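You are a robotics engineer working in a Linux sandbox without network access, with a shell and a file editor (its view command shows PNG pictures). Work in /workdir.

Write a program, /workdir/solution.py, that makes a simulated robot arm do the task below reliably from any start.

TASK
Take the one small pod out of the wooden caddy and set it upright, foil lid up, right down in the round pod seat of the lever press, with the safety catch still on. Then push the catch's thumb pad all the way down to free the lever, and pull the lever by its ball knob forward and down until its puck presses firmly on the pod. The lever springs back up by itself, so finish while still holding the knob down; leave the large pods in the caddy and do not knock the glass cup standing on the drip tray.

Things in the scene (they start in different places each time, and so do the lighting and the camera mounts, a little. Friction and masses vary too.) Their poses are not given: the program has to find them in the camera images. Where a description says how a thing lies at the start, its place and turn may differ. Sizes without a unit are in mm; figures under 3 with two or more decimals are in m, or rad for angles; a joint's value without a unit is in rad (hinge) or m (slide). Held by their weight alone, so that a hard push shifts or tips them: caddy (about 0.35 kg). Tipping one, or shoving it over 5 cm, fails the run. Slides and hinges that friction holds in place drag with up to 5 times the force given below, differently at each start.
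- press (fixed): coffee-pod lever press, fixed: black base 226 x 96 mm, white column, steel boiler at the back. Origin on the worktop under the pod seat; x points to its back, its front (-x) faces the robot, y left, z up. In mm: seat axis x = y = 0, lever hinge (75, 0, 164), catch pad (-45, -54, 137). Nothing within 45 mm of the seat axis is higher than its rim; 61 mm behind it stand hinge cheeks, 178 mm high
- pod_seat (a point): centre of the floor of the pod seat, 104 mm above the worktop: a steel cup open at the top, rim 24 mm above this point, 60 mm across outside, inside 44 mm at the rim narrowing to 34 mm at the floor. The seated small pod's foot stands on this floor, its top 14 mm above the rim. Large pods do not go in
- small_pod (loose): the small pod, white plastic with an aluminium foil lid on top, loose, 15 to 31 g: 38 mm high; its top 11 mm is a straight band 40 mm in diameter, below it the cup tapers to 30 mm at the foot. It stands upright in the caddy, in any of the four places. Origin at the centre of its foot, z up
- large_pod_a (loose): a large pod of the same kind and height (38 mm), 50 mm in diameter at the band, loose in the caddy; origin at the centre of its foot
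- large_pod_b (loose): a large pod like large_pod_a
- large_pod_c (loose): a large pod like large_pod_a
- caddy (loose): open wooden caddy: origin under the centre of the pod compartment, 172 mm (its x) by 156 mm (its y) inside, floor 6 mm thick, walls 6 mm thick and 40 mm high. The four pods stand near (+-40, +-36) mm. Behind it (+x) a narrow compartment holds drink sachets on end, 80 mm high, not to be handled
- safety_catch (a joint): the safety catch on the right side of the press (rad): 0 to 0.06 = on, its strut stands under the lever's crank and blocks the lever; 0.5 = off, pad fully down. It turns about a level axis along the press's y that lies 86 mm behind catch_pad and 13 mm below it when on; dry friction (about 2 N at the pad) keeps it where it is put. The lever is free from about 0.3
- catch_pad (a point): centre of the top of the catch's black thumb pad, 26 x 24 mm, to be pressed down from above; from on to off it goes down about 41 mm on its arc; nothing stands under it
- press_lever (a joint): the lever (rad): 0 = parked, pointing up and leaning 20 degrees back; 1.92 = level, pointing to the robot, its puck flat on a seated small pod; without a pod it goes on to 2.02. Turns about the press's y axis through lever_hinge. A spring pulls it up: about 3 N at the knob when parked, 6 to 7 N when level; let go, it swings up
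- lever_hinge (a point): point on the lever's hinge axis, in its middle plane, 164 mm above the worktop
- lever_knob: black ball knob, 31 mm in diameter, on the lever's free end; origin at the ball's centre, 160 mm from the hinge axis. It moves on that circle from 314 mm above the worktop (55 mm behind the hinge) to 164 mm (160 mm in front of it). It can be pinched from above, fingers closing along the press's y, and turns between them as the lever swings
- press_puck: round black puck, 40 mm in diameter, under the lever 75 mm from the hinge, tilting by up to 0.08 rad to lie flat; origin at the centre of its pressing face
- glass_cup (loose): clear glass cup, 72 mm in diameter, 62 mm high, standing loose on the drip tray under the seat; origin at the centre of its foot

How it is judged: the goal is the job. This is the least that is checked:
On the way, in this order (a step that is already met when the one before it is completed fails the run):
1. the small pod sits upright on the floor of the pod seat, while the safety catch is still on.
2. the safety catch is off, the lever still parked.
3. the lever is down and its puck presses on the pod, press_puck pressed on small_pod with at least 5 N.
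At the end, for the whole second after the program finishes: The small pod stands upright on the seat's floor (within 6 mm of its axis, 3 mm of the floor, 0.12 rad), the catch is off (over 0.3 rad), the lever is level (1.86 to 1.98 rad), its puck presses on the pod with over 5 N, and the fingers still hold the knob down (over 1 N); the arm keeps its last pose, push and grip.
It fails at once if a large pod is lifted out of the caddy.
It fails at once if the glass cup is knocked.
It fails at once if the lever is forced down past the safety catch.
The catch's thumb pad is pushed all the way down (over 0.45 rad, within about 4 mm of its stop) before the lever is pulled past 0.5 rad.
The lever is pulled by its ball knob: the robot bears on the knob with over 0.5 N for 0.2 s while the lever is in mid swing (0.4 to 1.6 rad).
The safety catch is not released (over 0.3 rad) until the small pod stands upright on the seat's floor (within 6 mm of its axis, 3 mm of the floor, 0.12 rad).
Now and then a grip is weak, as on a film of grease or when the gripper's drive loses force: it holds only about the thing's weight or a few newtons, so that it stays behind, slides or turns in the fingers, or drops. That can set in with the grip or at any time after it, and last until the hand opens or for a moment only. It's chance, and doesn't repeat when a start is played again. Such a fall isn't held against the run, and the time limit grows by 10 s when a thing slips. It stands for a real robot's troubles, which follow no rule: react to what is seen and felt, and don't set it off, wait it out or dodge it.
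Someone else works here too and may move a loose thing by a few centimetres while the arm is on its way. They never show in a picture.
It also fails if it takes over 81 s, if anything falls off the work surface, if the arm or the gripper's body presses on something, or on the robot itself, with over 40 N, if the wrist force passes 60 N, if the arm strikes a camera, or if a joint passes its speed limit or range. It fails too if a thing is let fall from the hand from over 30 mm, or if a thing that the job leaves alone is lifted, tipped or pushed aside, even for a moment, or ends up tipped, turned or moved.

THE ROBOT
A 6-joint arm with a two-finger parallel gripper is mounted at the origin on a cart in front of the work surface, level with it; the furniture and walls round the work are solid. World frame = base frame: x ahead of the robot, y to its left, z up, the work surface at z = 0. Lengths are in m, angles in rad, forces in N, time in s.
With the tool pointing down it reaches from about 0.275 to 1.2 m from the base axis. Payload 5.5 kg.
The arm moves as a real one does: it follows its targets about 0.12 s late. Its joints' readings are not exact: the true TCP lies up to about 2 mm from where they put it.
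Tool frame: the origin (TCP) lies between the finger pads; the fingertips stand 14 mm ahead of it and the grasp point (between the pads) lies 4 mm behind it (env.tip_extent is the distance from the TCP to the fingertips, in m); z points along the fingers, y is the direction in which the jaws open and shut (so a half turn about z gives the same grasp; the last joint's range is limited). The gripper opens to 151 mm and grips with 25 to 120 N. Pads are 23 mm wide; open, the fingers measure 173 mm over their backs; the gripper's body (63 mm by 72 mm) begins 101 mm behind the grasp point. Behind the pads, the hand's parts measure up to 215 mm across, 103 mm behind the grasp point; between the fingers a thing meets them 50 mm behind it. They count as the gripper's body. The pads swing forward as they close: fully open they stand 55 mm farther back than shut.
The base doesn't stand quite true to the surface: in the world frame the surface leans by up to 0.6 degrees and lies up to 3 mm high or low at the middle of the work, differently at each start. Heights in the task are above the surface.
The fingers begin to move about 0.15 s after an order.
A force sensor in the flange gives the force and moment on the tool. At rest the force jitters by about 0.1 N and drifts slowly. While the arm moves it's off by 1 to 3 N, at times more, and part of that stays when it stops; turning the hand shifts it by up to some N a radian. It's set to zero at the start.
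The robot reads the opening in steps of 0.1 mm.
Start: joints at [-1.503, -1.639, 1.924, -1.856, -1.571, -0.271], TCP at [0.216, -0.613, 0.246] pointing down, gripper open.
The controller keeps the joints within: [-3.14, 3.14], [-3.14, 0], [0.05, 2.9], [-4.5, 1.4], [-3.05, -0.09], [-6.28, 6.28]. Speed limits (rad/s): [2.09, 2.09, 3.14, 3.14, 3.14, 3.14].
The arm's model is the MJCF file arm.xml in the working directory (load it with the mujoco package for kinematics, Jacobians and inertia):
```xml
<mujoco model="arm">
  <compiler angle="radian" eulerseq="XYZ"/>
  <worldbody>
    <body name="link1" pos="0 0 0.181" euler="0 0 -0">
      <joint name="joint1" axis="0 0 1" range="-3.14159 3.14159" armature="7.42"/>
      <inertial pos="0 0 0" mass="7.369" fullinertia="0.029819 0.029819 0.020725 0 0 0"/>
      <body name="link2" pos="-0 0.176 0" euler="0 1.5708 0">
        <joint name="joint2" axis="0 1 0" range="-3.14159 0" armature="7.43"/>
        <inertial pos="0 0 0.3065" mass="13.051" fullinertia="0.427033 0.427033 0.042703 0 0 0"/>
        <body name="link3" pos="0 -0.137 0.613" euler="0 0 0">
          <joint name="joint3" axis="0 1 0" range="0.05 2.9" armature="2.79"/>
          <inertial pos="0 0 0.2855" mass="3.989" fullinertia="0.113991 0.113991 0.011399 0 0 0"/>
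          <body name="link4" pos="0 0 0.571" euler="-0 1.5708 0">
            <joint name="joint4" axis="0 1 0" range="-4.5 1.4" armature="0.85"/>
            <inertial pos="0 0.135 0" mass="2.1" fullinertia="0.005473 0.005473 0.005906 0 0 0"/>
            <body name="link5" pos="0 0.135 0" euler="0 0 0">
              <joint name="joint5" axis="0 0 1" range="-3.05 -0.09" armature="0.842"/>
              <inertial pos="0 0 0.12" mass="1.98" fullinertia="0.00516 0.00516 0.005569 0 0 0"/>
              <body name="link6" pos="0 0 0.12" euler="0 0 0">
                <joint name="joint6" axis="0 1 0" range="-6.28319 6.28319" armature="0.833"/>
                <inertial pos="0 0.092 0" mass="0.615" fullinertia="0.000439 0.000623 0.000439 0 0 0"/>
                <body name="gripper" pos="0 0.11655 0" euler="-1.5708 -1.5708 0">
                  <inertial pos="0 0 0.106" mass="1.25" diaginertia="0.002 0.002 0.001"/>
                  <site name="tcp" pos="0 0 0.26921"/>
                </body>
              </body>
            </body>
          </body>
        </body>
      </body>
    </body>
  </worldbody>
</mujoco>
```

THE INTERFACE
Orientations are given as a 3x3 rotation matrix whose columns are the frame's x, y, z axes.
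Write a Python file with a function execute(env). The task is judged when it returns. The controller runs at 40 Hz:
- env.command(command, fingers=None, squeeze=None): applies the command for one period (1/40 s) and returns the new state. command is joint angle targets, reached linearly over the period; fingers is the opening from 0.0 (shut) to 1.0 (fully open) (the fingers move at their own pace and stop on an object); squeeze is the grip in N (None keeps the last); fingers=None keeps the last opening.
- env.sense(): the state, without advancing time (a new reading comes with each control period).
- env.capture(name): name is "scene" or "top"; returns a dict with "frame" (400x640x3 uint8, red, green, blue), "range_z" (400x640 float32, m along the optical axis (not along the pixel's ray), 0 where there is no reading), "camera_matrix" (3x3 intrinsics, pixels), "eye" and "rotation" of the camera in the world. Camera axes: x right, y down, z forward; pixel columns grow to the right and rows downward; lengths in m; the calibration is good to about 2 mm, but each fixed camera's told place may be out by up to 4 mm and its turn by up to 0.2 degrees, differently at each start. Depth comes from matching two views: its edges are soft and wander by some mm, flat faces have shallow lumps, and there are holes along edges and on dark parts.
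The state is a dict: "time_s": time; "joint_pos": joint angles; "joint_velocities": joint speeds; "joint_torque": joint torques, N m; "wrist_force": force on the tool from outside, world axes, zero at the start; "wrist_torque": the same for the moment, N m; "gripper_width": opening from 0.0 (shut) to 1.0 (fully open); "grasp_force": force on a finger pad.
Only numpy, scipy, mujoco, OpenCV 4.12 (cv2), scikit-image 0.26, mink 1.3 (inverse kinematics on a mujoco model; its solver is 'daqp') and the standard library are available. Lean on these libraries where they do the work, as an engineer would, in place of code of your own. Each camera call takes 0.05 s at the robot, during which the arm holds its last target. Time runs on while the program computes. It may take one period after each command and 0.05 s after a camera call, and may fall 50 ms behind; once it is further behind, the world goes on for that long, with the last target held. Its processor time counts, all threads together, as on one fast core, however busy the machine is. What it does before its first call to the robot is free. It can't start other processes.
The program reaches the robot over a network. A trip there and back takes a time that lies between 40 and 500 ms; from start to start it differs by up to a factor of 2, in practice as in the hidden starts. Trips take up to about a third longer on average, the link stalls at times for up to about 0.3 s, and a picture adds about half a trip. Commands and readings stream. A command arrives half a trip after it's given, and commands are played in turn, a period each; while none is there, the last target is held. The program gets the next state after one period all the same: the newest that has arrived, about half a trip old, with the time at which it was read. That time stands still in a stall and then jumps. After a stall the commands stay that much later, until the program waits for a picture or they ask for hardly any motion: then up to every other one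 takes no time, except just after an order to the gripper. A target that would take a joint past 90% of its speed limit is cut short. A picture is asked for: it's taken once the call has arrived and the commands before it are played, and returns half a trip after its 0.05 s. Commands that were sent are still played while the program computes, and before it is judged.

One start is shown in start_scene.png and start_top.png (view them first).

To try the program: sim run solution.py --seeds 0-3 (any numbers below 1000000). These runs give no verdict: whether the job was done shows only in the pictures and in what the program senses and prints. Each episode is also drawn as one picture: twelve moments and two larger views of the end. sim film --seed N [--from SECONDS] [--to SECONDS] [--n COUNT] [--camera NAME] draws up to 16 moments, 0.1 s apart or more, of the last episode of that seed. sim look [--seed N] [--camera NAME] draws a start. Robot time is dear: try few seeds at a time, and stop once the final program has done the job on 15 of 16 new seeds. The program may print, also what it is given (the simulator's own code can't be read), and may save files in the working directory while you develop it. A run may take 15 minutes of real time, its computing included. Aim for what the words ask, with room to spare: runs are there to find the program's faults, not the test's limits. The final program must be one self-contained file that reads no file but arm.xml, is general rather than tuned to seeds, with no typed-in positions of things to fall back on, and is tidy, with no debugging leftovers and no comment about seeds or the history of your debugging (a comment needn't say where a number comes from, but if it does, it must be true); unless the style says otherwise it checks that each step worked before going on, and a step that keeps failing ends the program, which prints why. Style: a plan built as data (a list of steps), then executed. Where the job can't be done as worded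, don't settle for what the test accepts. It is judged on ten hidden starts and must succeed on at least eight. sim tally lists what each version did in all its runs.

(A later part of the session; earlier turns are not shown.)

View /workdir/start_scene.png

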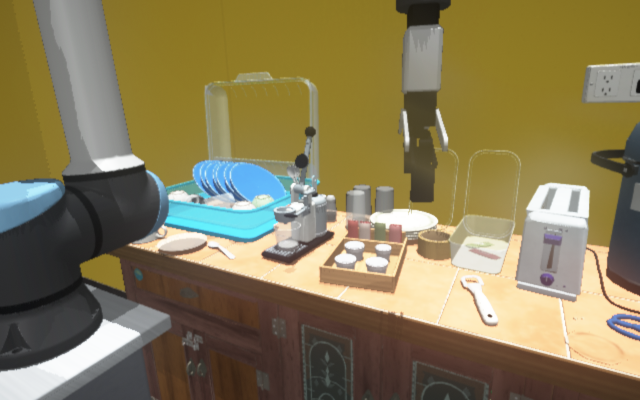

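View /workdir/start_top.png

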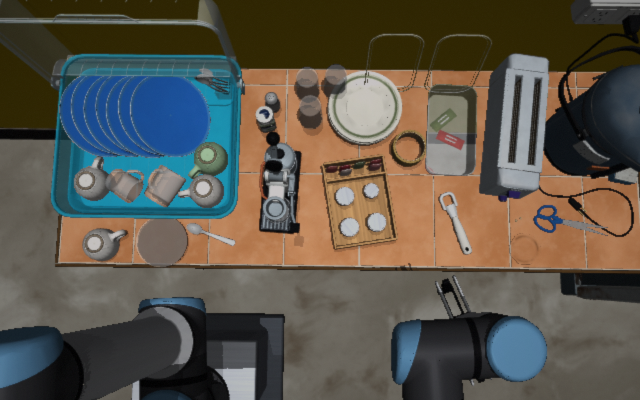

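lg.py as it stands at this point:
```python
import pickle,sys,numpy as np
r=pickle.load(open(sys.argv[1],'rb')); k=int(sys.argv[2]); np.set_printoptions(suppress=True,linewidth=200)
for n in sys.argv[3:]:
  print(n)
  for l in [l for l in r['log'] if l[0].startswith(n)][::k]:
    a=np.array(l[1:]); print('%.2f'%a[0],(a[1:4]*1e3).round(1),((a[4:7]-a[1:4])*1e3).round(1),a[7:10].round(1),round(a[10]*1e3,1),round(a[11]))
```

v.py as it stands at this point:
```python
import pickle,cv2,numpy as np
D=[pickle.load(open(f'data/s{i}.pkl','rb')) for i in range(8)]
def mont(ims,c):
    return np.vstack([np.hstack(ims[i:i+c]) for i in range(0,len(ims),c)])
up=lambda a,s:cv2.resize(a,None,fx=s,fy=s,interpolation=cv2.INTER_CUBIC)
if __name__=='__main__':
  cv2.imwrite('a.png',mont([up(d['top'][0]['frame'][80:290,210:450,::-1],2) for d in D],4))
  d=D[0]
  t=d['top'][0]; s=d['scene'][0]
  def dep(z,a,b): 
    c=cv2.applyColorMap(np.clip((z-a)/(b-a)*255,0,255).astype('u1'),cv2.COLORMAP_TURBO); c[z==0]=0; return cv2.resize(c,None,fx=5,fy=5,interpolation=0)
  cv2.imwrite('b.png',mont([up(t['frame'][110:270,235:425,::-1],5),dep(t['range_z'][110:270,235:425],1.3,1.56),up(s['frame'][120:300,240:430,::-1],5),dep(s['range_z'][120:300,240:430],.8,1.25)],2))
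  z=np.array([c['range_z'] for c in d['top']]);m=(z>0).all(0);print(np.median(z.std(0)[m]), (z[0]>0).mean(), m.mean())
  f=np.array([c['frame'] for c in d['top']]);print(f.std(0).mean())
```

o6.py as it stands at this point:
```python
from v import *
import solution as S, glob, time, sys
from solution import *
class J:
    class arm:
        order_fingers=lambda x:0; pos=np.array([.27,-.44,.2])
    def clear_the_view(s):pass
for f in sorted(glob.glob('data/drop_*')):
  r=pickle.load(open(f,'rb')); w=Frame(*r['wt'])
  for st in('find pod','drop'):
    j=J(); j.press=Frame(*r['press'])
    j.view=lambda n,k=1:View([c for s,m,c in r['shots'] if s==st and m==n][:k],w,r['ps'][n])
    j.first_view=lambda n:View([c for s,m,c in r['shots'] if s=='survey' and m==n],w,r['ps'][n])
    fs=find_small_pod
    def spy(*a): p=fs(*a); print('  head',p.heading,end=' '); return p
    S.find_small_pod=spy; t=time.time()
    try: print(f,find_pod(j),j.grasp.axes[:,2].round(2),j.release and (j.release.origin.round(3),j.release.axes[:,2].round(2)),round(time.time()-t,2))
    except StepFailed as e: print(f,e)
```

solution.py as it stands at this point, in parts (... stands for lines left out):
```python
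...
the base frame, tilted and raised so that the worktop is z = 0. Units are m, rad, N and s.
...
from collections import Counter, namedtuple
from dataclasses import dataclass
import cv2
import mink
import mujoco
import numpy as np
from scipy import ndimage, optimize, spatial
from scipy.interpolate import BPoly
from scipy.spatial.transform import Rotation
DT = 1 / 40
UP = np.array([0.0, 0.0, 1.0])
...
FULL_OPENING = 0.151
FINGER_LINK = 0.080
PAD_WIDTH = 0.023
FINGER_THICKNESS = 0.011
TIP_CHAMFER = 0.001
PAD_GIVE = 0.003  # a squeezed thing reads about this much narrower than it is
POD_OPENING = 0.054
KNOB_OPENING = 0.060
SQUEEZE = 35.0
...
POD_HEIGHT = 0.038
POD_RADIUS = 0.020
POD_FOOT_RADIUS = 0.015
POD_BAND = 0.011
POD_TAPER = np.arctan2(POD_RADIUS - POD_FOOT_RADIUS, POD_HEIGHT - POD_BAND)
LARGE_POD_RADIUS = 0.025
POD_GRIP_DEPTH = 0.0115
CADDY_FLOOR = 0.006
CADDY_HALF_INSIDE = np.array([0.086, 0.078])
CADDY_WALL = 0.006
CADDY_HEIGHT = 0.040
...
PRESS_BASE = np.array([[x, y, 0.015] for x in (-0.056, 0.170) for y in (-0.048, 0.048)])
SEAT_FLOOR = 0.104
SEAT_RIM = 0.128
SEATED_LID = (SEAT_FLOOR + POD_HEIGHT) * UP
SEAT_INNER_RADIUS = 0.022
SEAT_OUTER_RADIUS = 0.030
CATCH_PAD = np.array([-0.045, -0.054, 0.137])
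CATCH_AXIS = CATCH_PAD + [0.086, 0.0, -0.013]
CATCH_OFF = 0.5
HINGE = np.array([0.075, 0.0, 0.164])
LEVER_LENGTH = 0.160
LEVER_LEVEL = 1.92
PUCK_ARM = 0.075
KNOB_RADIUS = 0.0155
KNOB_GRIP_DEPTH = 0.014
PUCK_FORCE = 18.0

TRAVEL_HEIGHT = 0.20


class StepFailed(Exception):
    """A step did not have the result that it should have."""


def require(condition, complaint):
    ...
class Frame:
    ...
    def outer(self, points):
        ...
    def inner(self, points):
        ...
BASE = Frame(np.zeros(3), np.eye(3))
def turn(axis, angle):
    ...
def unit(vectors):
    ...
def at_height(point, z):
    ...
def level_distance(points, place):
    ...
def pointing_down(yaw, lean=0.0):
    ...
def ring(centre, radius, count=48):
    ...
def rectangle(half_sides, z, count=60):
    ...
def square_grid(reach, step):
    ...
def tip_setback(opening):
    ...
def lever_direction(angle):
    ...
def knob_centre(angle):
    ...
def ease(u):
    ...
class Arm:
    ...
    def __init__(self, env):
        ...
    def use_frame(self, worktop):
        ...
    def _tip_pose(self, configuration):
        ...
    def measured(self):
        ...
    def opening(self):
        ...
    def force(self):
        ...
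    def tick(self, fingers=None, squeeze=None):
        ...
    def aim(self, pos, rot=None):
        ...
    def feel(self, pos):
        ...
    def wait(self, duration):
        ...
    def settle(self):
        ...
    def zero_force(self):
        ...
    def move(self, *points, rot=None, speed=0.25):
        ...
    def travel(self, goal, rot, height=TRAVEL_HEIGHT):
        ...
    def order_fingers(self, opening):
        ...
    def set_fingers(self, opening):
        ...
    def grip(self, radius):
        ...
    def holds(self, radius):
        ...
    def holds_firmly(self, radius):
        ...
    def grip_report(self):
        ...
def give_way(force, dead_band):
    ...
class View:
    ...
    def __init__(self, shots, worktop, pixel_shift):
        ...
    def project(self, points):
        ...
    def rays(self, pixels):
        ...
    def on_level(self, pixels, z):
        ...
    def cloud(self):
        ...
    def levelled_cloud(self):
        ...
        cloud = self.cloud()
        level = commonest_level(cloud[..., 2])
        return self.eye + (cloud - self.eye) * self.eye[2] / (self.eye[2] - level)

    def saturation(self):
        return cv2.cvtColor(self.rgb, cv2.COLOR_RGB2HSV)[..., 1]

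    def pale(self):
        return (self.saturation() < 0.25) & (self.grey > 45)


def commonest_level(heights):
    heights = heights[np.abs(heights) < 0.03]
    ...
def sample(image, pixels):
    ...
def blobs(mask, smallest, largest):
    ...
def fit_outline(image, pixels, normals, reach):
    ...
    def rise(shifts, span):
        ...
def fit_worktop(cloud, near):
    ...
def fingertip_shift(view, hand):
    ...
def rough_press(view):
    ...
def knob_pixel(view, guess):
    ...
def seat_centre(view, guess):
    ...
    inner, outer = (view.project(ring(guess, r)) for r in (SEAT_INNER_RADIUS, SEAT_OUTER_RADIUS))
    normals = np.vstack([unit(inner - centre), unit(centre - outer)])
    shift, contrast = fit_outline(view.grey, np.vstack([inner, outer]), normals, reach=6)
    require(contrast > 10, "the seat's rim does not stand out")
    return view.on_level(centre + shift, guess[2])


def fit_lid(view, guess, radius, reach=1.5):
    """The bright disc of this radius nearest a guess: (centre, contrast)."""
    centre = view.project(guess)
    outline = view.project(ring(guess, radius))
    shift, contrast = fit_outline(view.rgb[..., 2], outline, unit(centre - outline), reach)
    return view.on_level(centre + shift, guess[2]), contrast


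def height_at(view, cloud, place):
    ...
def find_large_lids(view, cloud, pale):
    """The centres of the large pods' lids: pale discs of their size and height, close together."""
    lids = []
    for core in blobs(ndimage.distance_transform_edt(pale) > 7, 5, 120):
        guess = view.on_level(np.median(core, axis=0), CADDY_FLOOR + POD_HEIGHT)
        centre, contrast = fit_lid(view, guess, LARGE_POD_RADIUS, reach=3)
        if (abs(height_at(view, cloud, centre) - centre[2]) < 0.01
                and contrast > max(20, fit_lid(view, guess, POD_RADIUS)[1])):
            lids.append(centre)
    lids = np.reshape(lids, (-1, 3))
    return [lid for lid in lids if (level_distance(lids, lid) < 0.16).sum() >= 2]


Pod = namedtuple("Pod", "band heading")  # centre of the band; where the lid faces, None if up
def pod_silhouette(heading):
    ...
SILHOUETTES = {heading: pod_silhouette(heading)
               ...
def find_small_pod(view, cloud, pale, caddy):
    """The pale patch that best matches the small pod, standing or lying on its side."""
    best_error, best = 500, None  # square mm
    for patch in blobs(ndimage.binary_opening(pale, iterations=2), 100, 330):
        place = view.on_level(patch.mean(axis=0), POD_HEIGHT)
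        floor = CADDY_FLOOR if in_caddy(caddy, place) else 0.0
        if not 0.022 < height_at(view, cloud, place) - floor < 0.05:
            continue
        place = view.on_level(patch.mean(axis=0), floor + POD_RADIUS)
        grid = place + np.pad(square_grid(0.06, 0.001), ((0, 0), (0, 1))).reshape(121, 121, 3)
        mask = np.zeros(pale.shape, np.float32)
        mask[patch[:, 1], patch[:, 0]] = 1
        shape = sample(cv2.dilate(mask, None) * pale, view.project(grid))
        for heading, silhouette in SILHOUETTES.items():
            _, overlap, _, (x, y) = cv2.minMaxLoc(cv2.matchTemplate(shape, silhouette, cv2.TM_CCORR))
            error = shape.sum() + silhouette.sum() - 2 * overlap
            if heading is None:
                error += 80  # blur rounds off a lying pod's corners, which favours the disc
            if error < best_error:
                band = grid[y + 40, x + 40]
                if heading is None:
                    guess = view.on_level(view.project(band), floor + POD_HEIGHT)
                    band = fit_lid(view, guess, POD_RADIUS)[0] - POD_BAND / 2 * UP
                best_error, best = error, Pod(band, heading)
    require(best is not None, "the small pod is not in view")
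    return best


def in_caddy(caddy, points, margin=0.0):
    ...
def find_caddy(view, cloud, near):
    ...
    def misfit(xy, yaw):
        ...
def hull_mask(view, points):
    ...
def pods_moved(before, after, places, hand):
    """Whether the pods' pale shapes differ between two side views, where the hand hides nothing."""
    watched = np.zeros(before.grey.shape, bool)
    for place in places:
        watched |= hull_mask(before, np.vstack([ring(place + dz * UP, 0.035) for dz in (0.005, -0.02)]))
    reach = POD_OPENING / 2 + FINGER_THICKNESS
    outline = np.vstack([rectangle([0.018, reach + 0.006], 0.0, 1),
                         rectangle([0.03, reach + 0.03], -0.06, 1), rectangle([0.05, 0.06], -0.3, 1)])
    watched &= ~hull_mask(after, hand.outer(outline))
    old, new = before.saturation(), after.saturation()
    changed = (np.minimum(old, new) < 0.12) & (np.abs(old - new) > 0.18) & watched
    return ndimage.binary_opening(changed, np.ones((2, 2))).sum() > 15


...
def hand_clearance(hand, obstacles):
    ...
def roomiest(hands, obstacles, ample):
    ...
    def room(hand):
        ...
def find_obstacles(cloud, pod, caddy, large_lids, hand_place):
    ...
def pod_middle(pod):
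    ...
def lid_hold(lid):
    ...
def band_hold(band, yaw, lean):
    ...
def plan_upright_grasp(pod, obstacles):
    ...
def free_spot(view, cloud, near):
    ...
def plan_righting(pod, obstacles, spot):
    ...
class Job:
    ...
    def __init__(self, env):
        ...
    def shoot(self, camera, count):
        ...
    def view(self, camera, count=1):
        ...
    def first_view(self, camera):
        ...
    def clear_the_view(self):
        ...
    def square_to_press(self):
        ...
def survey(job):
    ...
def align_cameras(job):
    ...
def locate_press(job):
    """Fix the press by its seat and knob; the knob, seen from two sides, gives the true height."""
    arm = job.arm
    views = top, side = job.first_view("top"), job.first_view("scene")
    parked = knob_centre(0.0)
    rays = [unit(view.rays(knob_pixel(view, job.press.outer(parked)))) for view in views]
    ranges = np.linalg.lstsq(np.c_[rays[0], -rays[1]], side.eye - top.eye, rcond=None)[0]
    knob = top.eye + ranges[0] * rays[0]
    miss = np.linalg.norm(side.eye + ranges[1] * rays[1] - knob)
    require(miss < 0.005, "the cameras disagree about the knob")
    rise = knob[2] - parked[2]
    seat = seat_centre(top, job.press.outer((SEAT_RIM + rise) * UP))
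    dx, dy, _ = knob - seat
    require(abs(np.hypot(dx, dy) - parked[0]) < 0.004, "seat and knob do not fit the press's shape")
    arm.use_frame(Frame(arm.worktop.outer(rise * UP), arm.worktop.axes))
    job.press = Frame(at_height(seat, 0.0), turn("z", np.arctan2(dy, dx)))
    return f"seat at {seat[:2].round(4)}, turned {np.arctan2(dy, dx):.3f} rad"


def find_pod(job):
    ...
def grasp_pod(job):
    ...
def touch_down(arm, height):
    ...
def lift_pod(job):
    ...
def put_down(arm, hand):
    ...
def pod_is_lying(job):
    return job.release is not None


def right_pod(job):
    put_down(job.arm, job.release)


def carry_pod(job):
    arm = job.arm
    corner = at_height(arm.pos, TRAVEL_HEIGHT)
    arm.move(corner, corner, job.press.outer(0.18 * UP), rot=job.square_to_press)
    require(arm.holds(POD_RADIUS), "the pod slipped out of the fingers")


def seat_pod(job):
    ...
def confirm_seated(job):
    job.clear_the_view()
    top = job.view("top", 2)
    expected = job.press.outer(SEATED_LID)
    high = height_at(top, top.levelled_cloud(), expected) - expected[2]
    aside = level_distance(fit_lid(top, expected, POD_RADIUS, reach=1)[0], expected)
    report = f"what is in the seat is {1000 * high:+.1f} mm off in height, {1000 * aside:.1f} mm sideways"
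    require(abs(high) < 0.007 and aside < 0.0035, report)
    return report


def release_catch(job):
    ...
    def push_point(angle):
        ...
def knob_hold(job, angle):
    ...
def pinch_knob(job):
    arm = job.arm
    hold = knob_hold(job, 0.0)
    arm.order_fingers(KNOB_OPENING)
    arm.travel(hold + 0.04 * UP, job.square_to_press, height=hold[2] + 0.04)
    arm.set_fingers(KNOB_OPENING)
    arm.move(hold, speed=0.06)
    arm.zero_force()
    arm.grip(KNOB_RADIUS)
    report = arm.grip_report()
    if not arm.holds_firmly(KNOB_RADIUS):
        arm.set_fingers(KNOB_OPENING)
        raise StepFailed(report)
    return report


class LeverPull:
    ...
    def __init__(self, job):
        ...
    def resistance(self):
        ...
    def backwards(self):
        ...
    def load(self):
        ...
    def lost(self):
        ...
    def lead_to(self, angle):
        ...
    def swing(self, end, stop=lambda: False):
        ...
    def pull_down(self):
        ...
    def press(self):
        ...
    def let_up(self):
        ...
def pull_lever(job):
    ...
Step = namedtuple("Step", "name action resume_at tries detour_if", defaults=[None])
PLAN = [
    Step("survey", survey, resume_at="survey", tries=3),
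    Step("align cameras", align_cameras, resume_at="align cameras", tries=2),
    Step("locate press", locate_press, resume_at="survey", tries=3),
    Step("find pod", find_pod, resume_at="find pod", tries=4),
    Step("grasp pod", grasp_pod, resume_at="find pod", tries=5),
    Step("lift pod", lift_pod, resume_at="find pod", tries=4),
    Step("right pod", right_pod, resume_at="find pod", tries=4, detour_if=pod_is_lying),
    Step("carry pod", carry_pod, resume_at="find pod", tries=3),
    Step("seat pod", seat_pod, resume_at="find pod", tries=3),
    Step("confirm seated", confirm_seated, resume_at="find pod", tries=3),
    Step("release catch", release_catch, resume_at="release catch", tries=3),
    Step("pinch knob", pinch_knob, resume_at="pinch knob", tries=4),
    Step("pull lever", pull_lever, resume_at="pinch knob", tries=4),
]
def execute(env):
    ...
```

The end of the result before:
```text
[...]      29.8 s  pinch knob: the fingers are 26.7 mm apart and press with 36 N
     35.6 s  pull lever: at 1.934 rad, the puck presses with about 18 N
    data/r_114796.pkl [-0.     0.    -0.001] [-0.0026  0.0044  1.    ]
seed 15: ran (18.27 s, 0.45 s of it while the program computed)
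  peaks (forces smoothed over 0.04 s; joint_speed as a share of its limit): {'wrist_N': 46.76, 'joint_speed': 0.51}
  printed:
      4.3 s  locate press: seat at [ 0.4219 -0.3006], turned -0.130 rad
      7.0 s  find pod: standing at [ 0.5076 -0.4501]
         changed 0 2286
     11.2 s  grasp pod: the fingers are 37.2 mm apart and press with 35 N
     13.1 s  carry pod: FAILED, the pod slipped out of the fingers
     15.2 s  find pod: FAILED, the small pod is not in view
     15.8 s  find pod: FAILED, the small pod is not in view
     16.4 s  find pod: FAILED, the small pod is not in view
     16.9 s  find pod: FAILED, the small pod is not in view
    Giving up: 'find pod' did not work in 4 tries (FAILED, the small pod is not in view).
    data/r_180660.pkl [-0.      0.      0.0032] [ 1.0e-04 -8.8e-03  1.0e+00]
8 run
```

```bash
cd /workdir; python lg.py data/r_180660.pkl 2 lift carry; python lg.py data/r_145379.pkl 4 seat;python lg.py data/r_139598.pkl 4 seat; sim film --seed 15 --from 11.8 --to 13.3 --n 12
python - <<'E'
from v import *
r=pickle.load(open('data/r_180660.pkl','rb')); S=[c for s,n,c in r['shots'] if s=='find pod']
cv2.imwrite('a.png',mont([up(S[i]['frame'][120:300,240:450,::-1],4) for i in (0,1,-3,-1)],2))
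E
```

View /workdir/a.png

```text
lift
11.24 [ 507.6 -450.1   30.1] [ 0.2 -0.4  0.4] [-1.   0.5  5.8] 37.2 35
11.29 [ 507.6 -450.1   32. ] [ 0.3 -0.4 -1.6] [-1.   0.5  5.8] 37.2 35
11.34 [ 507.6 -450.1   36.9] [ 0.2 -0.4 -6.4] [-0.3 -0.4  3.8] 37.2 35
11.39 [ 507.6 -450.1   43. ] [  0.1  -0.1 -12.2] [-0.2 -0.7 -2. ] 37.2 36
11.44 [ 507.6 -450.1   47.9] [ -0.2   0.2 -15.3] [-0.  -0.5 -2.7] 37.2 36
11.49 [ 507.6 -450.1   49.9] [ -0.3   0.3 -13.4] [ 0.3 -0.5 -1.7] 37.2 36
11.54 [ 507.6 -450.1   50. ] [-0.2  0.2 -8.6] [-0.   0.7 -0.6] 37.2 36
11.59 [ 507.6 -450.1   50. ] [ 0.  -0.1 -4.3] [ 0.1 -0.   1.6] 37.2 36
11.64 [ 507.6 -450.1   50. ] [ 0.2 -0.3 -1.7] [-0.  -0.5  0.8] 37.2 36
11.69 [ 507.6 -450.1   50. ] [ 0.2 -0.3 -0.6] [ 0.1 -0.3 -0.2] 37.2 36
11.74 [ 507.6 -450.1   50. ] [ 0.1 -0.2 -0.2] [ 0.1 -0.3 -0.8] 37.2 36
11.79 [ 507.6 -450.1   50. ] [ 0.1 -0.1 -0. ] [ 0.5 -0.6 -1. ] 37.2 36
carry
11.84 [ 507.6 -450.1   50. ] [ 0.  -0.  -0.1] [ 0.2 -0.2 -0.9] 37.2 36
11.89 [ 507.6 -450.1   50.7] [ 0.   0.  -0.8] [ 0.3 -0.4 -0.9] 37.2 36
11.94 [ 507.6 -450.1   53.4] [ 0.   0.  -3.4] [ 0.4 -0.5 -1.1] 37.2 36
11.99 [ 507.6 -450.1   58.7] [-0.   0.1 -8.5] [-0.2 -0.8 -1.2] 37.2 36
12.04 [ 507.6 -450.1   67. ] [ -0.1   0.2 -15.9] [-0.4 -0.1 -1.8] 37.2 36
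12.09 [ 507.6 -450.1   78.2] [ -0.2   0.3 -24.6] [-0.6 -0.4 -2.9] 37.2 36
12.14 [ 507.5 -449.9   91.9] [ -0.2   0.3 -33.4] [-0.2 -0.9 -3.1] 37.2 36
12.19 [ 507.3 -449.6  107.2] [ -0.1   0.  -41.2] [-0.1 -0.7 -2.1] 37.2 36
12.24 [ 506.9 -448.9  123.2] [  0.3  -0.7 -46.9] [ 0.7 -0.5 -2.2] 37.2 36
12.29 [ 506.1 -447.5  138.7] [  1.1  -2.1 -49.8] [-0.6 -0.2 -2.3] 37.2 36
12.34 [ 504.7 -445.   153. ] [  2.5  -4.4 -49.5] [-1.   0.2 -0.7] 37.2 36
12.39 [ 502.4 -441.   165.2] [  4.4  -7.8 -46.4] [ 0.5 -0.   1. ] 37.2 36
12.44 [ 499.1 -435.2  174.9] [  7.2 -12.5 -40.9] [ 0.6 -0.3 -0. ] 37.2 36
12.49 [ 494.4 -427.1  181.9] [ 10.5 -18.3 -33.6] [ 0.3 -0.3 -0.1] 37.2 36
12.54 [ 488.4 -416.6  186.4] [ 14.4 -25.  -25.6] [ 1.4 -1.8  1. ] 37.2 36
12.59 [ 481.2 -404.   188.7] [ 18.5 -32.2 -17.6] [ 0.4 -0.6  1.1] 37.2 36
12.64 [ 472.8 -389.4  189.3] [ 22.4 -39.  -10.4] [ 1.1 -0.7  0.9] 37.2 36
12.69 [ 463.8 -373.7  188.6] [ 25.7 -44.8  -4.4] [ 1.1 -0.6  1.4] 37.2 36
12.74 [ 454.6 -357.7  187.1] [ 28.  -48.8   0.2] [2.9 0.7 0.9] 37.2 36
12.79 [ 445.9 -342.4  185.4] [ 28.8 -50.3   3.2] [ 1.4  1.6 -1.1] 37.2 36
12.84 [ 438.  -328.8  183.7] [ 28.  -48.8   4.9] [ 0.4  1.1 -1. ] 37.2 36
12.89 [ 431.6 -317.6  182.3] [ 25.6 -45.1   5.5] [ -4.6 -34.9  14.4] 37.2 39
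12.94 [ 426.9 -309.3  181.2] [ 23.  -43.7   9.2] [-11.4 -24.1  22.6] 33.9 2
12.99 [ 423.9 -304.   180.5] [ 17.9 -31.8   6.5] [ 0.3  4.1 -2.6] 21.1 0
13.04 [ 422.4 -301.4  180.1] [ 12.1 -21.1   3.5] [-0.7  4.2 -1.3] 8.2 0
13.09 [ 421.9 -300.7  180. ] [  7.3 -12.6   2. ] [-0.2  2.8 -0.3] 0.4 0
seat
13.00 [ 440.4 -186.5  179.9] [ 0.4 -5.7  0.8] [-0.8 -0.4  0. ] 36.2 38
13.10 [ 440.4 -186.5  172.5] [ 0.1 -1.   7.5] [-0.  -1.4  0.9] 36.2 38
13.20 [ 440.4 -186.5  162.8] [ 0.3 -0.4 13.2] [-0.  -2.3  1. ] 36.2 38
13.30 [ 440.4 -186.5  162. ] [ 0.  -0.   5.1] [-0.4 -2.3 -1. ] 36.2 38
13.40 [ 440.4 -186.5  162. ] [-0.2  0.2  0.7] [ 0.1 -1.9 -1.1] 36.2 38
13.50 [ 440.4 -186.5  162. ] [-0.1  0.1  0. ] [ 0.3 -2.1 -0.1] 36.2 38
13.60 [ 440.4 -186.5  162. ] [-0.  0. -0.] [-0.1 -1.9 -0.3] 36.2 38
13.70 [ 440.4 -186.5  161.4] [-0.   0.   0.5] [-0.1 -0.1 -0. ] 36.2 38
13.80 [ 440.4 -186.5  159.2] [ 0.  -0.   2.5] [-0.2  0.2  0.4] 36.2 38
13.90 [ 440.4 -186.5  157. ] [ 0.  -0.   3.1] [ 0.3  0.1 -0.2] 36.2 38
14.00 [ 440.4 -186.5  154.8] [-0.  -0.   3.2] [0.2 0.  0.1] 36.2 38
14.10 [ 440.4 -186.5  152.6] [ 0.  -0.   3.2] [-0.4 -0.1  0.7] 36.2 38
14.20 [ 440.4 -186.5  150.4] [-0.   0.   3.2] [ 0.1 -0.2  0.7] 36.2 38
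14.30 [ 440.4 -186.5  148.2] [-0.  -0.   3.2] [-0.3  0.4  0.4] 36.2 38
14.40 [ 440.4 -186.5  146. ] [-0.   0.   3.2] [-0.5 -0.4  0.6] 36.2 38
14.50 [ 440.4 -186.5  143.8] [-0.   0.   3.2] [-0.1 -0.6  0.6] 36.2 38
14.60 [ 440.4 -186.5  141.6] [-0.   0.   3.2] [ 0.3 -0.3  0.4] 36.2 38
14.70 [ 440.4 -186.5  139.6] [-0.  0.  3.] [-0.   0.3  1.6] 36.2 38
14.80 [ 440.4 -186.5  137.8] [-0.   0.   2.7] [-0.   0.1  0.9] 36.2 38
14.90 [ 440.4 -186.5  136.3] [-0.   0.   2.3] [-0.1  0.6  1.1] 36.2 38
15.00 [ 440.4 -186.5  135.1] [-0.  0.  2.] [-0.3 -0.1  0.4] 36.2 38
15.10 [ 440.4 -186.5  134. ] [-0.   0.   1.7] [-0.1  0.3  0.7] 36.2 38
15.20 [ 440.4 -186.5  133. ] [-0.   0.   1.4] [-0.3  0.   0.4] 36.2 38
15.30 [ 440.4 -186.5  134.2] [ 0.4 -0.3 -0.2] [-1.3  1.  13.6] 36.4 40
15.40 [ 440.4 -186.5  137. ] [ 0.3 -0.3 -2.8] [ 0.2 -0.4  1.8] 36.2 39
15.50 [ 440.4 -186.5  137.2] [-0.   0.1 -1.6] [-0.6  0.   0.3] 36.2 38
15.60 [ 440.4 -186.5  137.2] [ 0.1 -0.  -0.3] [0.  0.3 0.1] 36.2 38
15.70 [ 440.4 -186.5  137.2] [ 0. -0. -0.] [0.2 0.1 0.1] 36.2 38
15.80 [ 440.4 -186.5  137.2] [-0. -0. -0.] [0.3 0.2 0. ] 36.2 38
15.90 [ 440.4 -186.5  136.1] [-0.  0.  1.] [ 0.  -0.2 -0. ] 36.2 38
16.00 [ 440.4 -186.5  134.9] [ 0.  -0.   1.7] [ 0.2  0.2 -0. ] 36.2 38
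16.10 [ 440.4 -186.5  133.8] [0.  0.  1.6] [ 0.   0.5 -0.4] 36.2 38
16.20 [ 440.4 -186.5  132.9] [-0.   0.   1.4] [-0.3  0.   1.3] 36.2 39
16.30 [ 440.4 -186.5  133.9] [ 0.5 -0.4  0. ] [-1.6  1.2 14.6] 36.4 40
16.40 [ 440.4 -186.5  134.1] [ 0.5 -0.5  0.1] [ 0.5 -0.4  3.6] 36.2 39
16.50 [ 440.4 -186.5  134.1] [ 0.2 -0.2  0.1] [ 0.1 -0.4  1.6] 36.2 39
16.60 [ 440.4 -186.5  134.1] [ 0. -0.  0.] [-0.3 -0.   0. ] 47.9 0
seat
14.06 [ 421.3 -245.5  179.9] [ 0.1 -5.   0.6] [ 2.2 -0.  -0.6] 37.2 36
14.16 [ 421.3 -245.5  172.5] [ 0.1 -0.9  7.5] [ 1.5 -0.6  0.3] 37.2 36
14.26 [ 421.3 -245.5  162.8] [ 0.2 -0.4 13.2] [ 2.  -1.5  0.7] 37.2 36
14.36 [ 421.3 -245.5  162. ] [ 0.  -0.   5.1] [ 1.5 -2.2 -2.1] 38.9 10
14.46 [ 421.3 -245.5  162. ] [-0.2  0.2  0.7] [ 1.7 -1.6 -0.9] 37.6 19
14.56 [ 421.3 -245.5  162. ] [-0.1  0.1  0. ] [ 1.6 -1.6 -0.3] 36.1 38
14.66 [ 421.3 -245.5  162. ] [-0.  0. -0.] [ 1.4 -1.5  0. ] 36.1 38
14.76 [ 421.3 -245.5  161.4] [-0.   0.   0.6] [ 0.2 -0.  -0.2] 36.1 38
14.86 [ 421.3 -245.5  159.2] [ 0.  -0.   2.5] [-0.2  0.2  0.5] 36.1 38
14.96 [ 421.3 -245.5  157. ] [ 0.  -0.   3.1] [-0.3 -0.2 -0.2] 36.1 38
15.06 [ 421.3 -245.5  154.8] [0.  0.  3.2] [ 0.1 -0.1 -0.4] 36.1 38
15.16 [ 421.3 -245.5  152.6] [-0.   0.   3.2] [-0.4  0.6 -0.9] 36.1 38
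15.26 [ 421.3 -245.5  150.4] [-0.   0.   3.2] [-0.4  0.2 -0.5] 36.1 38
15.36 [ 421.3 -245.5  148.2] [-0.   0.   3.2] [ 0.2  0.1 -1. ] 36.1 38
15.46 [ 421.3 -245.5  146. ] [-0.   0.   3.2] [ 0.7  1.  -0.3] 36.1 38
15.56 [ 421.3 -245.5  143.8] [-0.   0.   3.2] [-0.   0.6 -0.1] 36.1 38
15.66 [ 421.3 -245.5  141.6] [-0.   0.   3.2] [-0.6  0.7  0.7] 36.1 38
15.76 [ 421.3 -245.5  139.6] [-0.1  0.   3. ] [-1.4  0.5 -0.1] 36.1 38
15.86 [ 421.3 -245.5  137.8] [-0.1  0.   2.6] [-2.3  0.4 -0. ] 36.1 38
15.96 [ 421.2 -245.5  136.3] [-0.2  0.   2.2] [-3.3  0.6  1.1] 36.1 38
16.06 [ 421.2 -245.5  135.1] [-0.2  0.   1.9] [-3.9  0.5  1.3] 36.1 38
16.16 [ 421.1 -245.5  134. ] [-0.2 -0.   1.6] [-4.7  0.5  2.1] 36.1 38
16.26 [ 421.  -245.5  133.4] [-0.3 -0.1  1.1] [-9.1  4.2 14.7] 36.1 39
16.36 [ 421.  -245.5  134.8] [-0.3 -0.4 -0.6] [-12.5   5.1  19.2] 36.1 40
16.46 [ 421.  -245.5  137.6] [-0.4 -0.2 -2.9] [-4.1 -0.6  1.1] 36.1 38
16.56 [ 421.  -245.5  137.6] [-0.3  0.1 -1.2] [-1.6  0.7  0.1] 36.1 38
16.66 [ 421.  -245.5  137.6] [-0.2  0.  -0.3] [-1.5  0.6 -0.5] 36.1 38
16.76 [ 421.  -245.5  137.6] [-0.2  0.1 -0.1] [-1.3  0.3 -0.4] 36.1 38
16.86 [ 421.  -245.5  137.3] [-0.2  0.1  0.3] [-0.1  0.1  0.1] 36.1 38
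16.96 [ 421.  -245.5  135.8] [-0.2  0.1  1.5] [-0.8  0.3  1.7] 36.1 38
17.06 [ 421.  -245.5  134.6] [-0.2  0.   1.7] [-1.7 -0.1  1.8] 36.1 38
17.16 [ 421.  -245.5  133.6] [-0.3  0.   1.5] [-3.  -0.1  1.5] 36.1 38
17.26 [ 421.  -245.5  133.8] [-0.3 -0.1  0.5] [-10.3   4.6  17.9] 36.1 40
17.36 [ 421.  -245.5  134.5] [-0.3 -0.4 -0.3] [-10.4   3.3  14. ] 36.1 39
17.46 [ 421.  -245.5  134.5] [-0.4 -0.2 -0. ] [-5.8 -0.2  4.4] 36.1 38
17.56 [ 421.  -245.5  134.5] [-0.1 -0.  -0. ] [1.3 0.1 0.1] 43.7 0
picture: /workdir/pics/part_2_15.png
```

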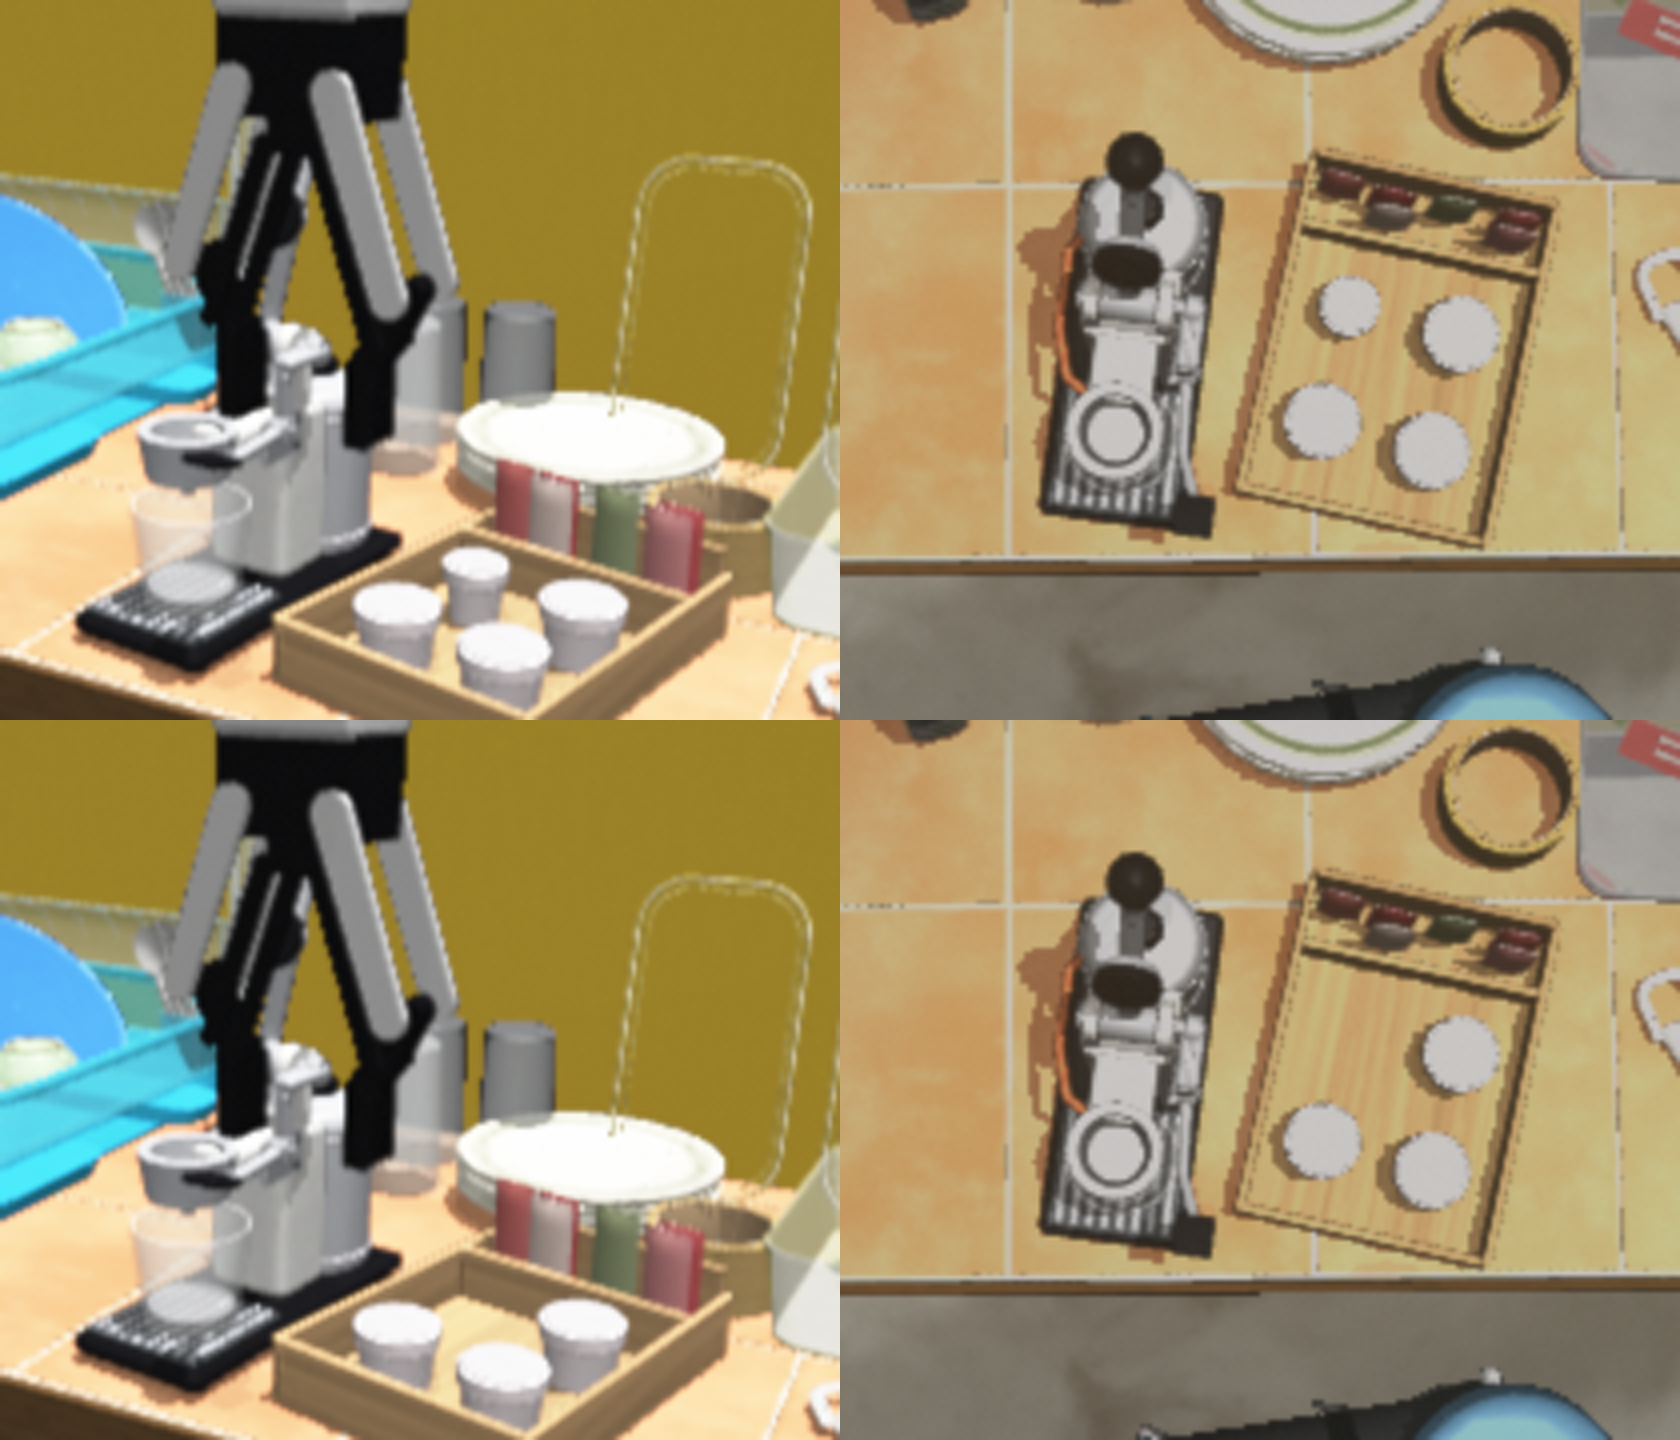

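```bash
cd /workdir; python - <<'E'
s=open('solution.py').read()
def rep(a,b):
    global s
    assert a in s,a; s=s.replace(a,b)
rep("TRAVEL_HEIGHT = 0.20","TRAVEL_HEIGHT = 0.225  # a held pod clears the press's hinge and crank")
rep("0.0115\n","0.0125\n")
rep('''def carry_pod(job):
''','''def carry_pod(job):
    """Rise, then come in over the seat from its side, clear of the crank behind it."""
''')
rep("    arm.move(corner, corner, job.press.outer(0.18 * UP), rot=job.square_to_press)","""    beside = job.press.outer([-0.02, 0.6 * job.press.inner(corner)[1], TRAVEL_HEIGHT])
    arm.move(corner, corner, beside, job.press.outer(0.205 * UP), rot=job.square_to_press, speed=0.32)""")
rep("hold + 0.04 * UP, job.square_to_press, height=hold[2] + 0.04","hold + 0.05 * UP, job.square_to_press, height=hold[2] + 0.05")
open('solution.py','w').write(s)
import numpy as np
from scipy.interpolate import BPoly
w=[];k=[]
for x in np.linspace(-.1,.18,8):
  for y in (-.11,-.125,-.16,-.2,-.3):
    P=BPoly(np.array([[x,y,.05],[x,y,.225],[x,y,.225],[-.02,.6*y,.225],[0,0,.205]])[:,None],[0,1])(np.linspace(0,1,200))
    dxy=np.hypot(np.maximum(.03-P[:,0],0),np.maximum(-.06-P[:,1],0))-.02; dz=P[:,2]-.035-.178
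    w.append(np.maximum(dxy,dz).min()); k.append((np.hypot(np.maximum(.07-P[:,0],0),np.maximum(-.02-P[:,1],0))-.058).min())
print(min(w),min(k))
E
for i in $(seq 20 43); do sim look --seed $i --camera top; done > looks.txt; tail -1 looks.txt
python - <<'E'
from v import *
import re
ims=[cv2.imread(p) for p in re.findall(r'/\S+png',open('looks.txt').read())]; print(ims[0].shape)
cv2.imwrite('a.png',mont([cv2.resize(i,(640,400))[90:290,200:480] for i in ims],6))
E
```

View /workdir/a.png

```text
0.0007789673387969265 -0.010568876455980307
picture: /workdir/pics/look_24.png
(400, 640, 3)
```

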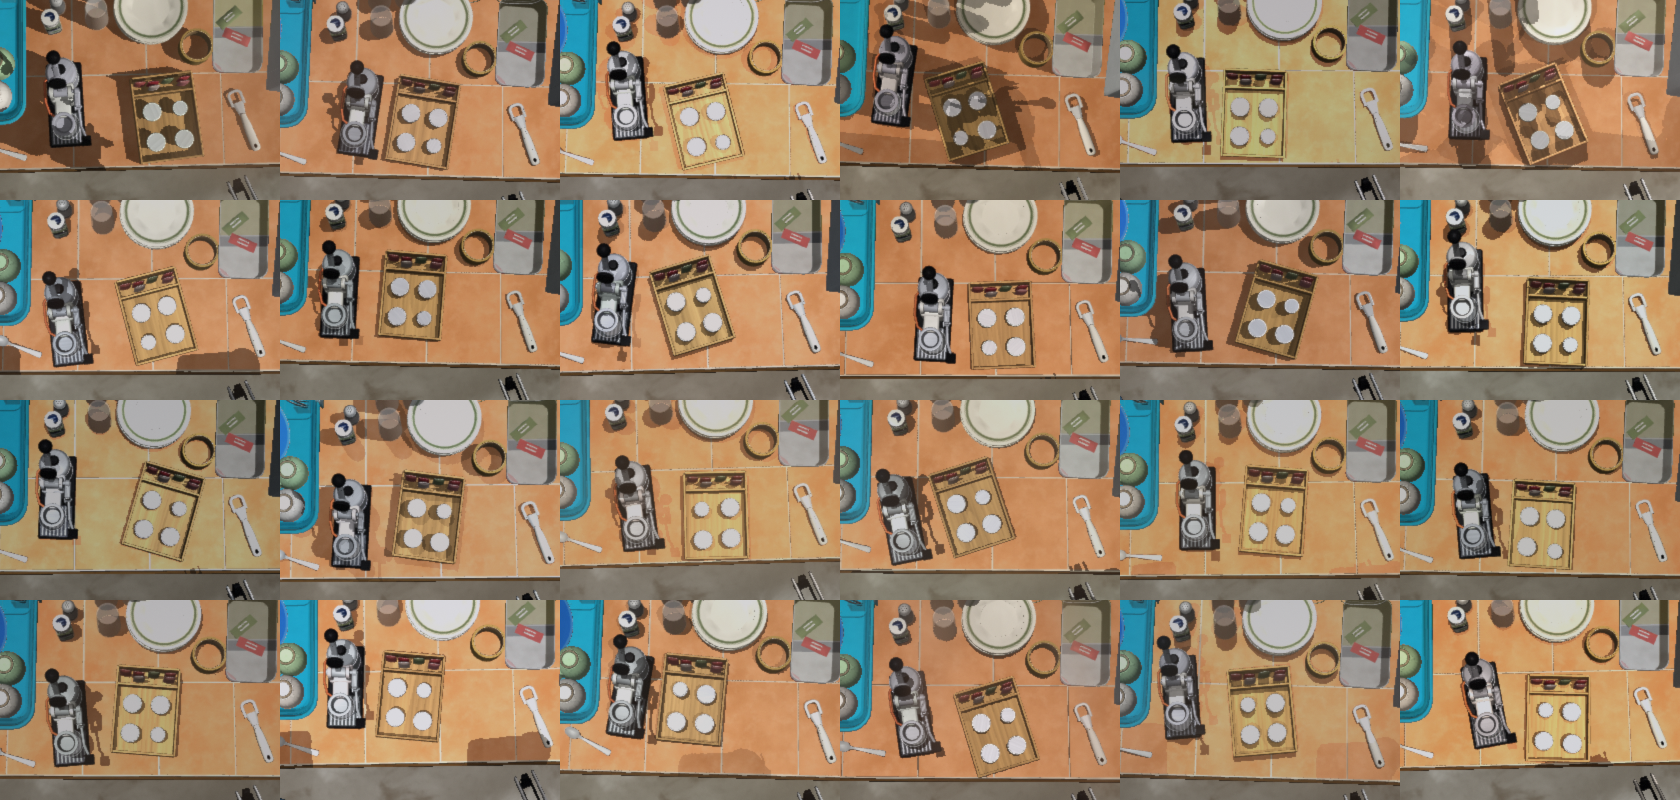

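```bash
cd /workdir; python - <<'E'
s=open('solution.py').read()
def rep(a,b):
    global s
    assert a in s,a; s=s.replace(a,b)
rep("[-0.02, 0.6 * job.press","[-0.02, job.press")
rep("    arm.move(corner, corner, beside, job.press.outer(0.205 * UP), rot=job.square_to_press, speed=0.32)","    above = job.press.outer(TRAVEL_HEIGHT * UP)\n    arm.move(corner, corner, beside, (beside + above) / 2, above, rot=job.square_to_press, speed=0.32)")
rep('''def fit_lid(view, guess, radius, reach=1.5):
    """The bright disc of this radius nearest a guess: (centre, contrast)."""''','''def fit_lid(view, image, guess, radius, reach=1.5):
    """The disc of this radius near a guess that is bright in the image: (centre, contrast)."""''')
rep("fit_outline(view.rgb[..., 2], outline","fit_outline(image, outline")
rep("    lids = []\n    for core","    lids = []\n    paleness = view.paleness()\n    for core")
rep("fit_lid(view, guess, LARGE","fit_lid(view, paleness, guess, LARGE"); rep("max(20, fit_lid(view, guess","max(20, fit_lid(view, paleness, guess")
rep("band = fit_lid(view, guess","band = fit_lid(view, view.paleness(), guess"); rep("fit_lid(top, expected","fit_lid(top, top.grey, expected")
rep("    def pale(self):","    def paleness(self):\n        return 255 * (1 - self.saturation())\n\n    def pale(self):")
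rep("(self.grey > 45)","(self.grey > 35)")
open('solution.py','w').write(s)
import numpy as np
from scipy.interpolate import BPoly
w=[];k=[]
for x in np.linspace(-.1,.18,8):
  for y in (-.11,-.125,-.16,-.2,-.3):
    P=BPoly(np.array([[x,y,.05],[x,y,.225],[x,y,.225],[-.02,y,.225],[-.01,y/2,.225],[0,0,.225]])[:,None],[0,1])(np.linspace(0,1,200))
    dxy=np.hypot(np.maximum(.03-P[:,0],0),np.maximum(-.06-P[:,1],0))-.02; dz=P[:,2]-.035-.178
    w.append(np.maximum(dxy,dz).min()); k.append((np.hypot(np.maximum(.07-P[:,0],0),np.maximum(-.02-P[:,1],0))-.058).min())
print(min(w),min(k))
E
python o6.py
cat solution.py tail.py | sed 's/    return ndimage.binary_opening(changed, np.ones((2, 2))).sum() > 15/    n=ndimage.binary_opening(changed, np.ones((2, 2))).sum(); print("     changed",n,watched.sum()); return n>15/; s/^    require(contrast > 1\([05]\)/    print("     contrast",contrast); require(contrast > 1\1/; s/^    dx, dy, _ = knob - seat/&; print("     miss",miss,np.hypot(dx,dy))/' > dev.py; sim run dev.py --seeds 15,20,23,25,30 | grep -v -e drawn -e ': done'
```

```text
0.009791165746436598 0.012000000000000004
  head None data/drop_186091.pkl standing at [ 0.5254 -0.4182] [ 0.  0. -1.] None 0.29
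  head None data/drop_186091.pkl standing at [ 0.5267 -0.4101] [ 0.  0. -1.] None 0.24
  head None data/drop_245974.pkl standing at [ 0.4214 -0.365 ] [ 0.  0. -1.] None 0.22
  head -1.3962634015954636 data/drop_245974.pkl lying at [ 0.4385 -0.2749] [-0.05  0.29 -0.96] (array([ 0.477, -0.551,  0.01 ]), array([-0.27,  0.11, -0.96])) 0.3
  head None data/drop_277230.pkl standing at [ 0.5289 -0.3994] [ 0.  0. -1.] None 0.24
  head None data/drop_277230.pkl standing at [ 0.5291 -0.4014] [ 0.  0. -1.] None 0.24
  head None data/drop_375916.pkl standing at [ 0.4835 -0.3901] [ 0.  0. -1.] None 0.23
  head 1.3089969389957474 data/drop_375916.pkl lying at [ 0.4633 -0.2476] [ 0.15  0.55 -0.83] (array([ 0.448, -0.586,  0.012]), array([ 0.53, -0.21, -0.83])) 0.27
  head None data/drop_378410.pkl standing at [ 0.4437 -0.3848] [ 0.  0. -1.] None 0.25
  head 1.5707963267948966 data/drop_378410.pkl lying at [ 0.4469 -0.3953] [-0.   -0.52 -0.85] (array([ 0.494, -0.491,  0.026]), array([ 0.32,  0.67, -0.67])) 0.27
  head None data/drop_533058.pkl standing at [ 0.559  -0.3416] [ 0.  0. -1.] None 0.23
  head None data/drop_533058.pkl standing at [ 0.5619 -0.34  ] [ 0.  0. -1.] None 0.18
seed 15: ran (38.22 s, 0.23 s of it while the program computed)
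  peaks (forces smoothed over 0.04 s; joint_speed as a share of its limit): {'wrist_N': 18.76, 'joint_speed': 0.51}
  printed:
         contrast 117.434296
         contrast 85.1116
         contrast 80.84981
         miss 0.0015803153898629816 0.12964638858266947
      4.3 s  locate press: seat at [ 0.4219 -0.3005], turned -0.131 rad
      7.3 s  find pod: standing at [ 0.5075 -0.4496]
         changed 0 2235
     12.2 s  grasp pod: the fingers are 37.3 mm apart and press with 35 N
     18.5 s  seat pod: touched down +0.2 mm from the expected height
     20.7 s  confirm seated: what is in the seat is -1.1 mm off in height, 1.0 mm sideways
     27.0 s  release catch: stopped -3.0 mm from the expected stop with 10.3 N, dragged with 1.6 N
     31.1 s  pinch knob: the fingers are 26.7 mm apart and press with 36 N
     36.9 s  pull lever: at 1.937 rad, the puck presses with about 18 N
    data/r_180660.pkl [-0.      0.      0.0032] [ 1.0e-04 -8.8e-03  1.0e+00]
seed 20: ran (37.88 s, 0.23 s of it while the program computed)
  peaks (forces smoothed over 0.04 s; joint_speed as a share of its limit): {'wrist_N': 20.09, 'joint_speed': 0.68}
  printed:
         contrast 102.80894
         contrast 103.9733
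         contrast 21.716686
         miss 0.0007544386363001264 0.1330668970742735
      4.4 s  locate press: seat at [ 0.452  -0.2087], turned 0.037 rad
      7.5 s  find pod: standing at [ 0.4979 -0.5081]
         changed 0 2327
     11.8 s  grasp pod: the fingers are 37.2 mm apart and press with 35 N
     17.9 s  seat pod: touched down +1.3 mm from the expected height
     20.2 s  confirm seated: what is in the seat is +0.2 mm off in height, 1.6 mm sideways
     26.7 s  release catch: stopped -3.4 mm from the expected stop with 11.7 N, dragged with 3.1 N
     30.8 s  pinch knob: the fingers are 26.7 mm apart and press with 36 N
     36.5 s  pull lever: at 1.935 rad, the puck presses with about 22 N
    data/r_392921.pkl [-0.      0.0001 -0.002 ] [-0.0044  0.0092  0.9999]
seed 23: ran (37.15 s, 0.12 s of it while the program computed)
  peaks (forces smoothed over 0.04 s; joint_speed as a share of its limit): {'wrist_N': 18.87, 'joint_speed': 0.53}
  printed:
         contrast 78.81888
         contrast 90.62933
         contrast 55.09632
         miss 0.0023400423323881245 0.12987114327299779
      4.3 s  locate press: seat at [ 0.5023 -0.172 ], turned -0.114 rad
      7.1 s  find pod: standing at [ 0.4183 -0.3607]
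         changed 0 1583
     11.4 s  grasp pod: the fingers are 37.3 mm apart and press with 35 N
     17.2 s  seat pod: touched down +0.3 mm from the expected height
     19.8 s  confirm seated: what is in the seat is -2.2 mm off in height, 1.4 mm sideways
     26.0 s  release catch: stopped -1.3 mm from the expected stop with 10.7 N, dragged with 2.5 N
     30.1 s  pinch knob: the fingers are 26.7 mm apart and press with 36 N
     35.8 s  pull lever: at 1.935 rad, the puck presses with about 18 N
    data/r_201687.pkl [-0.      0.     -0.0003] [-0.0064  0.0044  1.    ]
seed 25: ran (38.07 s, 0.33 s of it while the program computed)
  peaks (forces smoothed over 0.04 s; joint_speed as a share of its limit): {'wrist_N': 21.06, 'joint_speed': 0.5}
  printed:
         contrast 59.798367
         contrast 90.06251
         contrast 28.35987
         miss 0.0006444111430805026 0.12800087580192546
      4.5 s  locate press: seat at [ 0.4662 -0.211 ], turned -0.011 rad
      7.6 s  find pod: standing at [ 0.5149 -0.4366]
         changed 0 2056
     11.9 s  grasp pod: the fingers are 37.2 mm apart and press with 35 N
     17.9 s  seat pod: touched down +0.8 mm from the expected height
     20.2 s  confirm seated: what is in the seat is -3.6 mm off in height, 2.0 mm sideways
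     26.7 s  release catch: stopped -3.3 mm from the expected stop with 11.2 N, dragged with 3.0 N
     30.9 s  pinch knob: the fingers are 26.6 mm apart and press with 36 N
     36.7 s  pull lever: at 1.936 rad, the puck presses with about 17 N
    data/r_359238.pkl [0.    0.    0.007] [0.0083 0.0033 1.    ]
seed 30: ran (37.37 s, 0.22 s of it while the program computed)
  peaks (forces smoothed over 0.04 s; joint_speed as a share of its limit): {'wrist_N': 21.01, 'joint_speed': 0.53}
  printed:
         contrast 95.59207
         contrast 99.3687
         contrast 55.418896
         miss 0.0009617176560008017 0.1289296123631054
      4.1 s  locate press: seat at [ 0.4313 -0.1956], turned 0.072 rad
      7.2 s  find pod: standing at [ 0.5021 -0.4645]
         changed 0 2000
     11.6 s  grasp pod: the fingers are 37.6 mm apart and press with 35 N
     17.8 s  seat pod: touched down +0.6 mm from the expected height
     20.3 s  confirm seated: what is in the seat is -4.2 mm off in height, 1.6 mm sideways
     26.2 s  release catch: stopped -0.4 mm from the expected stop with 15.5 N, dragged with 6.7 N
     30.4 s  pinch knob: the fingers are 26.8 mm apart and press with 36 N
     36.0 s  pull lever: at 1.935 rad, the puck presses with about 18 N
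    data/r_986586.pkl [-0.      0.     -0.0056] [-0.0071  0.0049  1.    ]
5 run
```

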